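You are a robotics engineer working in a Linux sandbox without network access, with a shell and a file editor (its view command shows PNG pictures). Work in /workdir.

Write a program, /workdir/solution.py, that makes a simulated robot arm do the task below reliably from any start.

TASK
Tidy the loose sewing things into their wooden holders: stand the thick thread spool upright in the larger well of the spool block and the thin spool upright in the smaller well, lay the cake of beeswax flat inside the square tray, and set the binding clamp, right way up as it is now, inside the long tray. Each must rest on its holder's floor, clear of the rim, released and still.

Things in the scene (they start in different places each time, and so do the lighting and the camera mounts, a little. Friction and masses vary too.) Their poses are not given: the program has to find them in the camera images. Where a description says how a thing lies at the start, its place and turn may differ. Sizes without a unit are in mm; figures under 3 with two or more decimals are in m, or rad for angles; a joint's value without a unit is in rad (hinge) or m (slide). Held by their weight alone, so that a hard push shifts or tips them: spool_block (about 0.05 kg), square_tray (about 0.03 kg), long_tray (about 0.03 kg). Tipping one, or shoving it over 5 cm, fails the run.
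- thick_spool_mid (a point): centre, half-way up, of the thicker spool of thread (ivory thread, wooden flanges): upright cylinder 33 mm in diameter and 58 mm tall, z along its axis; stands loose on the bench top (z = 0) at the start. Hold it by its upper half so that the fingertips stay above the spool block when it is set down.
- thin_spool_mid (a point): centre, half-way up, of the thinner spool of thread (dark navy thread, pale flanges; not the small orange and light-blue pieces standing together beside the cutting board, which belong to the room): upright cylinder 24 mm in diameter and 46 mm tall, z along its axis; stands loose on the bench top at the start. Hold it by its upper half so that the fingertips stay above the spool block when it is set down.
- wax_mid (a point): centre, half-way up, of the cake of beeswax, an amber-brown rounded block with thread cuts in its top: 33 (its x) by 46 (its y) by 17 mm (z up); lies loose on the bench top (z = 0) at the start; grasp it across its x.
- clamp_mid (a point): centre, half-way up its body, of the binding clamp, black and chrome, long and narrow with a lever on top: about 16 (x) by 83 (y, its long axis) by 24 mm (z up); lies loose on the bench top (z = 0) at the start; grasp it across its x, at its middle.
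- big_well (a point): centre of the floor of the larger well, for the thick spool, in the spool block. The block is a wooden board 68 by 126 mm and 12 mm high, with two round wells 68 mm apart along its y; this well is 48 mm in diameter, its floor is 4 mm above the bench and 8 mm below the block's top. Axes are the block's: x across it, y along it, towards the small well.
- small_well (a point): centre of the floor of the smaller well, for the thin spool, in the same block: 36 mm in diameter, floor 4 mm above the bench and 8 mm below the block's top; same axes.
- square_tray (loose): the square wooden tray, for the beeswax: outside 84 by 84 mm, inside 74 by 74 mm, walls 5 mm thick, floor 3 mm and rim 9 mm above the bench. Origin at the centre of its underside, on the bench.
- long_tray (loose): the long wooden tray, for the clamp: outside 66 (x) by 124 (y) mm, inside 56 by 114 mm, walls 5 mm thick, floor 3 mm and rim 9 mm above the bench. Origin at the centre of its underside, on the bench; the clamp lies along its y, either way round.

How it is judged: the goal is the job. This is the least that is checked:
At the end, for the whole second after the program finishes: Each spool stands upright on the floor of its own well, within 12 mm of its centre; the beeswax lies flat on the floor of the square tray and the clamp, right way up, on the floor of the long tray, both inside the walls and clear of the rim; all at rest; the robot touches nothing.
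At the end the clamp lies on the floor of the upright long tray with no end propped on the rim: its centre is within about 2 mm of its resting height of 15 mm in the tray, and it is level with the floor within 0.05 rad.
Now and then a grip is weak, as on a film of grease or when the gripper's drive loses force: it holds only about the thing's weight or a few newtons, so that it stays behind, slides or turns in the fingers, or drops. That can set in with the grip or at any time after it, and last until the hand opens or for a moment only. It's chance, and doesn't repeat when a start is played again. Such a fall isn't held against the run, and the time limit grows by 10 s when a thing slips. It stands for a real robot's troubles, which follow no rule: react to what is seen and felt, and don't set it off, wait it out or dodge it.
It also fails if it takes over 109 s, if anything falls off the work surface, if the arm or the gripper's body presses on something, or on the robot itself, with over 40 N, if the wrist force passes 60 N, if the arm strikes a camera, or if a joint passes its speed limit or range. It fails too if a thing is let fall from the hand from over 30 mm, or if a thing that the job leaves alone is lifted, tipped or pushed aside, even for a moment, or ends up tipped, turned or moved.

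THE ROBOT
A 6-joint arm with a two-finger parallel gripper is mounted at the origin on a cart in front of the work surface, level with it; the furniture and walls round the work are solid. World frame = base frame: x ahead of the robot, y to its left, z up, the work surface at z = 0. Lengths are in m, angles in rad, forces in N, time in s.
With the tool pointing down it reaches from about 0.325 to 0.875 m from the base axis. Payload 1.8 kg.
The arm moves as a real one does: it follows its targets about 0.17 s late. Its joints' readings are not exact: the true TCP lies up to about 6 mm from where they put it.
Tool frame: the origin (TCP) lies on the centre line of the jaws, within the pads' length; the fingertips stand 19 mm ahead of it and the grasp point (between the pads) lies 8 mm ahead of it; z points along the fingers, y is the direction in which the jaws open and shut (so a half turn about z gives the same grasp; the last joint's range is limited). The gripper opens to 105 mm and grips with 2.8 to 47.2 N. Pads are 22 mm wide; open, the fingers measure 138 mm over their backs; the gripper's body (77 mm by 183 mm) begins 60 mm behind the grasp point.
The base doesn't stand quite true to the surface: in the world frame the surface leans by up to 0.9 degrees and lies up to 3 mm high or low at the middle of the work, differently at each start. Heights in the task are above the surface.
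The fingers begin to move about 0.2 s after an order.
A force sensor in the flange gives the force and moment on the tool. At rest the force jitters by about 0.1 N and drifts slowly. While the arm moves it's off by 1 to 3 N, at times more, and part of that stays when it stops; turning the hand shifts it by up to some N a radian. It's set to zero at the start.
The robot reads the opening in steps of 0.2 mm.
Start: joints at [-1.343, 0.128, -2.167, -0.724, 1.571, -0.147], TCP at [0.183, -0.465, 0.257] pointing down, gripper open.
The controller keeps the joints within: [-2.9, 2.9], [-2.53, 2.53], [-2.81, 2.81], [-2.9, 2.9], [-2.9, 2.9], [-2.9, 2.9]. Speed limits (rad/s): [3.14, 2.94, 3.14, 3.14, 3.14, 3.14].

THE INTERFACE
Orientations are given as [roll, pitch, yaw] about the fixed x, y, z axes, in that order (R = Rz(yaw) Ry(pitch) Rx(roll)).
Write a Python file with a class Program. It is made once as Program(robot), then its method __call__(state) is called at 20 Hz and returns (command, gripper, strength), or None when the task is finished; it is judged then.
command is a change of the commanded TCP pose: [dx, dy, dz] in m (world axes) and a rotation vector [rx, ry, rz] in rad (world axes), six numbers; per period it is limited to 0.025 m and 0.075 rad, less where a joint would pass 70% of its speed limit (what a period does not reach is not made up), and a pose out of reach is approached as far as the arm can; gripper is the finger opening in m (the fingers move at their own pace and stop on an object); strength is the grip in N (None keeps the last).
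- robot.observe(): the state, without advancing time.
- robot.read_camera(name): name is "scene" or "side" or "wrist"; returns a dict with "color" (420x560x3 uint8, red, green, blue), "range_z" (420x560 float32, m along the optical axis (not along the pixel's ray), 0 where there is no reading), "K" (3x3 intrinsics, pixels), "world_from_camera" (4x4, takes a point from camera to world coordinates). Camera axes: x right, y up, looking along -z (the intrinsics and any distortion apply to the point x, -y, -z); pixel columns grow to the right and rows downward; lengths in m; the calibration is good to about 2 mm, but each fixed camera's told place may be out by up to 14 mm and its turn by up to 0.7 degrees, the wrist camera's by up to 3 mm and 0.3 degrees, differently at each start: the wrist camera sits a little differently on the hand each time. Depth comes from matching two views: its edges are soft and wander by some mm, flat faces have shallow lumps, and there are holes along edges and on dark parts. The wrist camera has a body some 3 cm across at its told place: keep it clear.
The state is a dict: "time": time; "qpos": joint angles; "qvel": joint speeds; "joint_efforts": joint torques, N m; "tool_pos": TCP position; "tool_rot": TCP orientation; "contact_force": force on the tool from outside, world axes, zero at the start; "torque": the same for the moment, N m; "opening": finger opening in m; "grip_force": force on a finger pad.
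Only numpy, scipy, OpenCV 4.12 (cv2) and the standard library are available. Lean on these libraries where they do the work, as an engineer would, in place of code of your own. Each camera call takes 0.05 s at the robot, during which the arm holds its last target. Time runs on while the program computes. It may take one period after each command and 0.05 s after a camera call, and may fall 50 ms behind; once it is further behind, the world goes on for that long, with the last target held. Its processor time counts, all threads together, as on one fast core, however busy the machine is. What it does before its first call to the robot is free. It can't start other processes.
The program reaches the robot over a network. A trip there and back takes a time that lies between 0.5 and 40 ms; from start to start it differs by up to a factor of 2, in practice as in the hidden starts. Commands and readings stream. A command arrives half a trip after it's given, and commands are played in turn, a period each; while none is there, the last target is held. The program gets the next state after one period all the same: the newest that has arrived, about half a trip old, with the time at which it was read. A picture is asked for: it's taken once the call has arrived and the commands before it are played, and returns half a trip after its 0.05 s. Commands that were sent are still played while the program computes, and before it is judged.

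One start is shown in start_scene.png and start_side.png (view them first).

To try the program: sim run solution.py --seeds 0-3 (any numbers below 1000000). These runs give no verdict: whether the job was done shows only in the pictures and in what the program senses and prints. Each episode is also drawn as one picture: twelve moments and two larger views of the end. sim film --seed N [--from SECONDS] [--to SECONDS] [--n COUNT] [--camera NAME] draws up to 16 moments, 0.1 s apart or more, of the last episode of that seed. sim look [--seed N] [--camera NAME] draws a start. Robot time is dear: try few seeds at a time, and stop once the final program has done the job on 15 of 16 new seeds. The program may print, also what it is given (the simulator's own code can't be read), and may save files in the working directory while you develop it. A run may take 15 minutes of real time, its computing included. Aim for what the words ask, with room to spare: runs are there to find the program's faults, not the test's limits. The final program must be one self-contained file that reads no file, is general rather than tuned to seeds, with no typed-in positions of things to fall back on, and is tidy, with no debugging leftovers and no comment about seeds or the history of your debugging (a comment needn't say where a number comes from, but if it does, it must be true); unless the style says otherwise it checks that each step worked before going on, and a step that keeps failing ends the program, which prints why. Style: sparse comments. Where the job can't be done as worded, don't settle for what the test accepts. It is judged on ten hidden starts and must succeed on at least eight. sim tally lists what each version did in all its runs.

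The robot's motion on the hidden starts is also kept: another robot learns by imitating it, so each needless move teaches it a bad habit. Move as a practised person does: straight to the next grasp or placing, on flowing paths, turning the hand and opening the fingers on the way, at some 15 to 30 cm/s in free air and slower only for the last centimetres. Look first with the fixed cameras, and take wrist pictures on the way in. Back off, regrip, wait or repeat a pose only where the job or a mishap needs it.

```bash
cd /workdir; ls -la; sim --help; nproc; python3 -c "import numpy,scipy,cv2;print(numpy.__version__,scipy.__version__,cv2.__version__)"
```

View /workdir/start_scene.png

View /workdir/start_side.png

```text
total 740
drwxr-xr-x  3 agent agent   4096 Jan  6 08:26 .
drwxr-xr-x 23 root  root    4096 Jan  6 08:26 ..
drwxr-xr-x  2 agent agent   4096 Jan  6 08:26 pics
-rw-r--r--  1 agent agent 399421 Jan  1  1970 start_scene.png
-rw-r--r--  1 agent agent 342761 Jan  1  1970 start_side.png
usage: sim [-h] {run,look,film,tally} ...

positional arguments:
  {run,look,film,tally}

options:
  -h, --help            show this help message and exit
4
2.3.5 1.16.1 4.12.0
```

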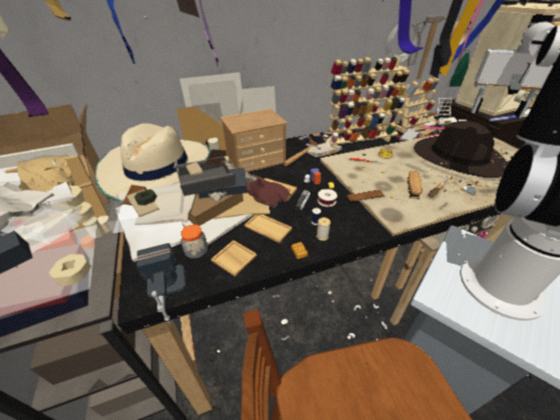

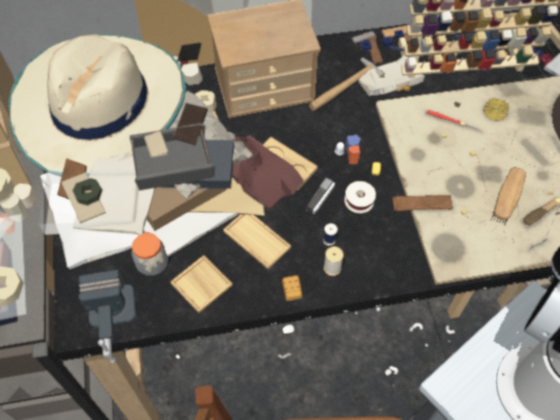

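```bash
cd /workdir; for c in run look film tally; do sim $c --help; done; ls pics; python3 -c "
import cv2
a=cv2.imread('start_side.png');b=cv2.imread('start_scene.png')
cv2.imwrite('/tmp/a.png',cv2.resize(a[100:340,140:440],None,fx=4,fy=4,interpolation=cv2.INTER_CUBIC))
cv2.imwrite('/tmp/b.png',cv2.resize(b[140:300,170:380],None,fx=5,fy=5,interpolation=cv2.INTER_CUBIC))"
```

View /tmp/a.png

View /tmp/b.png

```text
usage: sim run [-h] [--seeds SEEDS] [--film] program

positional arguments:
  program

options:
  -h, --help     show this help message and exit
  --seeds SEEDS
  --film
usage: sim look [-h] [--seed SEED] [--camera CAMERA]

options:
  -h, --help       show this help message and exit
  --seed SEED
  --camera CAMERA
usage: sim film [-h] [--seed SEED] [--from START] [--to STOP] [--n N]
                [--camera CAMERA]

options:
  -h, --help       show this help message and exit
  --seed SEED
  --from START
  --to STOP
  --n N
  --camera CAMERA
usage: sim tally [-h] [program]

positional arguments:
  program

options:
  -h, --help  show this help message and exit
```

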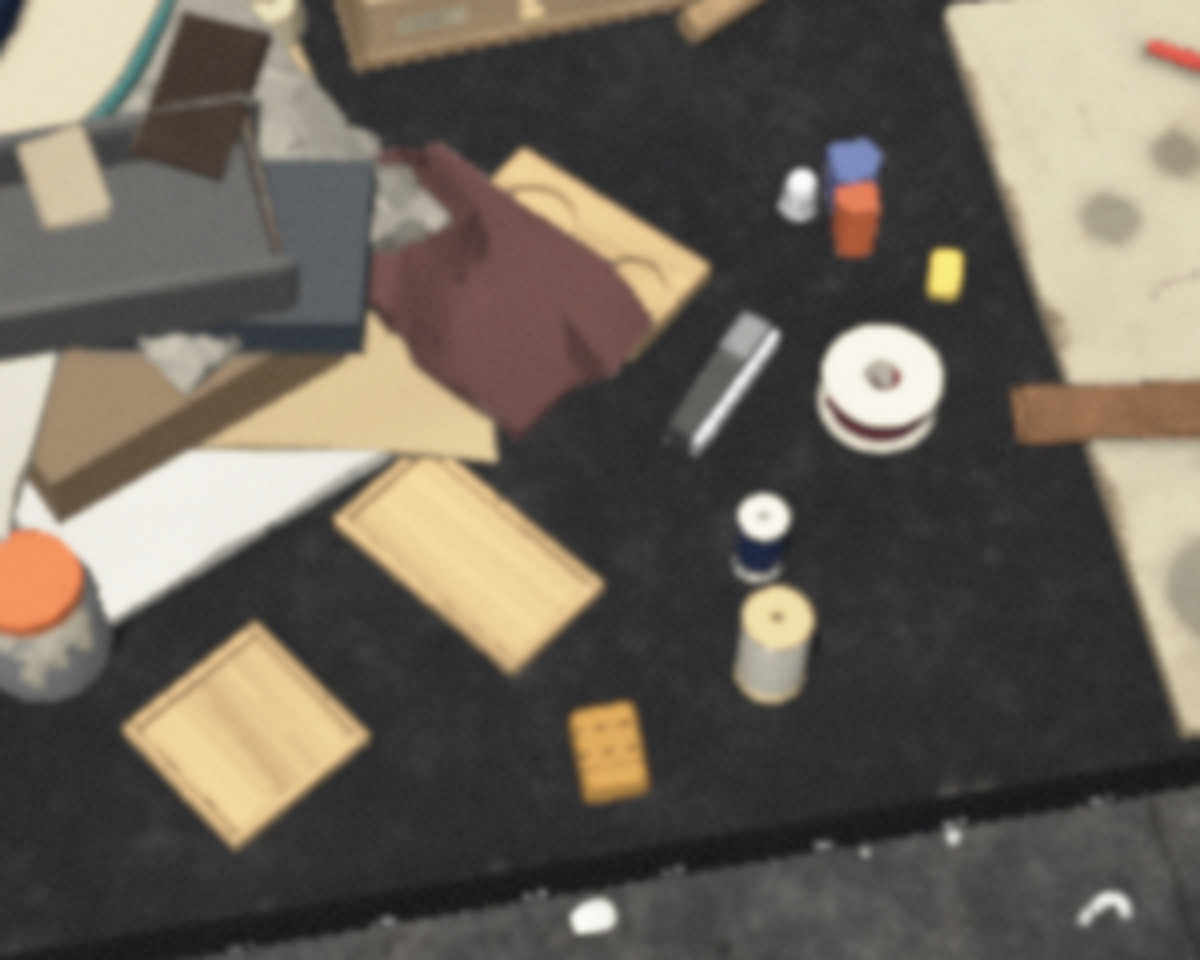

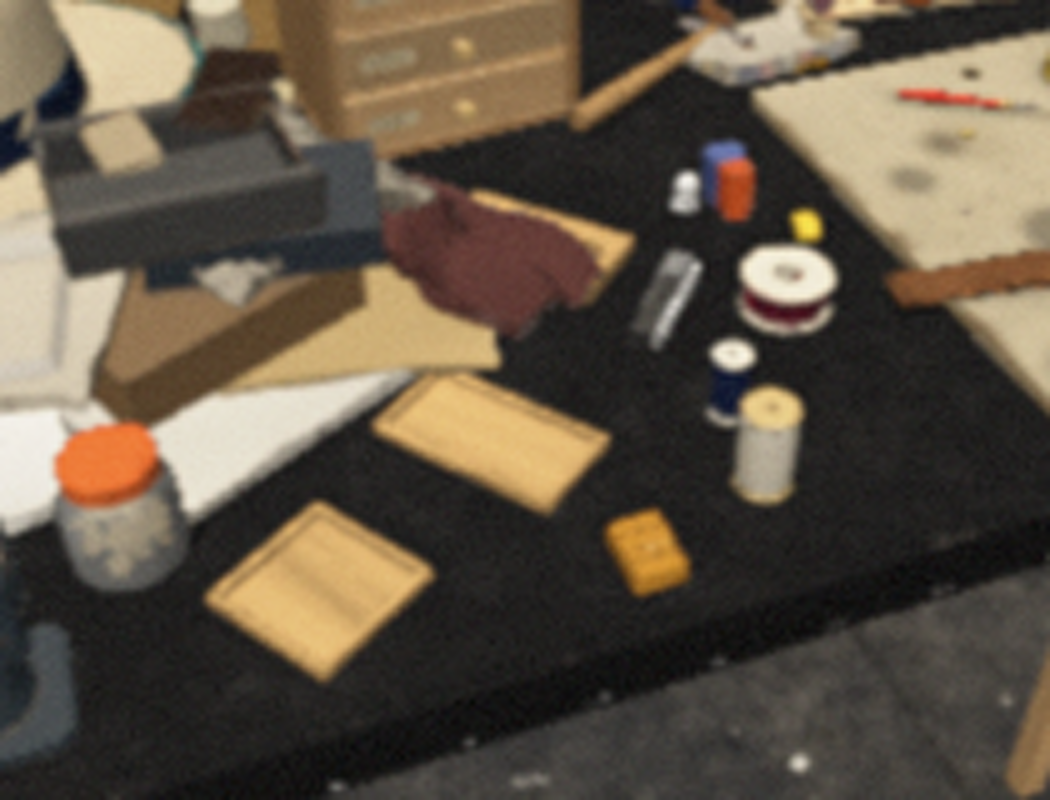

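```bash
cd /workdir; mkdir -p dev data; for s in 1 2 3 4 5 6; do sim look --seed $s --camera side; done; sim look --seed 1 --camera wrist; ls pics
cat > dev/cap.py <<'E'
import numpy as np, pickle, time, os
class Program:
    def __init__(s, robot):
        s.r=robot
    def __call__(s, st):
        d={'st':st}
        for c in ('scene','side','wrist'): d[c]=s.r.read_camera(c)
        n=len([f for f in os.listdir('/workdir/data') if f.startswith('start')])
        pickle.dump(d,open('/workdir/data/start%d_%d.pkl'%(n,os.getpid()),'wb'))
        np.set_printoptions(precision=4,suppress=True)
        print(n,st)
        for c in ('scene','side','wrist'): print(c,d[c].keys(),d[c]['K'],d[c]['world_from_camera'])
        return None
E
sim run dev/cap.py --seeds 0; ls data
```

```text
picture: /workdir/pics/look_1.png
picture: /workdir/pics/look_2.png
picture: /workdir/pics/look_3.png
picture: /workdir/pics/look_4.png
picture: /workdir/pics/look_5.png
picture: /workdir/pics/look_6.png
picture: /workdir/pics/look_7.png
look_1.png
look_2.png
look_3.png
look_4.png
look_5.png
look_6.png
look_7.png
seed 0: ran (1.47 s)
  peaks (forces smoothed over 0.04 s; joint_speed as a share of its limit): {'wrist_N': 0.01, 'joint_speed': 0.0}
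  printed:
    0 {'time': 0.0, 'qpos': array([-1.3427,  0.1288, -2.1679, -0.7237,  1.5708, -0.1467]), 'qvel': array([ 0.0019, -0.0009, -0.004 , -0.0012, -0.0031, -0.0001]), 'joint_efforts': array([ -0.0321, -16.2919,  19.4187,  -3.3472,  -0.014 ,   0.0196]), 'tool_pos': array([ 0.1829, -0.4648,  0.2566]), 'tool_rot': array([-3.1413,  0.0021, -1.196 ]), 'contact_force': array([0., 0., 0.]), 'torque': array([-0.0001, -0.001 ,  0.0006]), 'grip_force': 0.0, 'opening': 0.105324}
    scene dict_keys(['color', 'range_z', 'K', 'world_from_camera']) [[278.6794   0.     279.0996]
     [  0.     278.6794 209.3597]
     [  0.       0.       1.    ]] [[-0.8191  0.3489 -0.4553  0.1476]
     [-0.5731 -0.5321  0.6233  0.6274]
     [-0.0248  0.7715  0.6358  0.5814]
     [ 0.      0.      0.      1.    ]]
    side dict_keys(['color', 'range_z', 'K', 'world_from_camera']) [[672.9835   0.     280.6149]
     [  0.     672.9835 213.3902]
     [  0.       0.       1.    ]] [[-0.68    0.6248 -0.3837  0.0311]
     [-0.7331 -0.5884  0.341   0.567 ]
     [-0.0128  0.5132  0.8582  1.1787]
     [ 0.      0.      0.      1.    ]]
    wrist dict_keys(['color', 'range_z', 'K', 'world_from_camera']) [[369.3509   0.     278.0512]
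     [  0.     369.3509 207.64  ]
     [  0.       0.       1.    ]] [[-0.9304  0.3507  0.1068  0.1946]
     [-0.3666 -0.8892 -0.2738 -0.5463]
     [-0.0011 -0.2939  0.9558  0.3908]
     [ 0.      0.      0.      1.    ]]
1 run
start0_968.pkl
```

```bash
cd /workdir; python3 -c "
import cv2,numpy as np
im=[cv2.imread('pics/look_%d.png'%i) for i in range(1,7)]
print(im[0].shape)
cv2.imwrite('/tmp/a.png',np.vstack([np.hstack(im[:3]),np.hstack(im[3:])]))"
```

View /tmp/a.png

View /workdir/pics/look_7.png

```text
(420, 560, 3)
```

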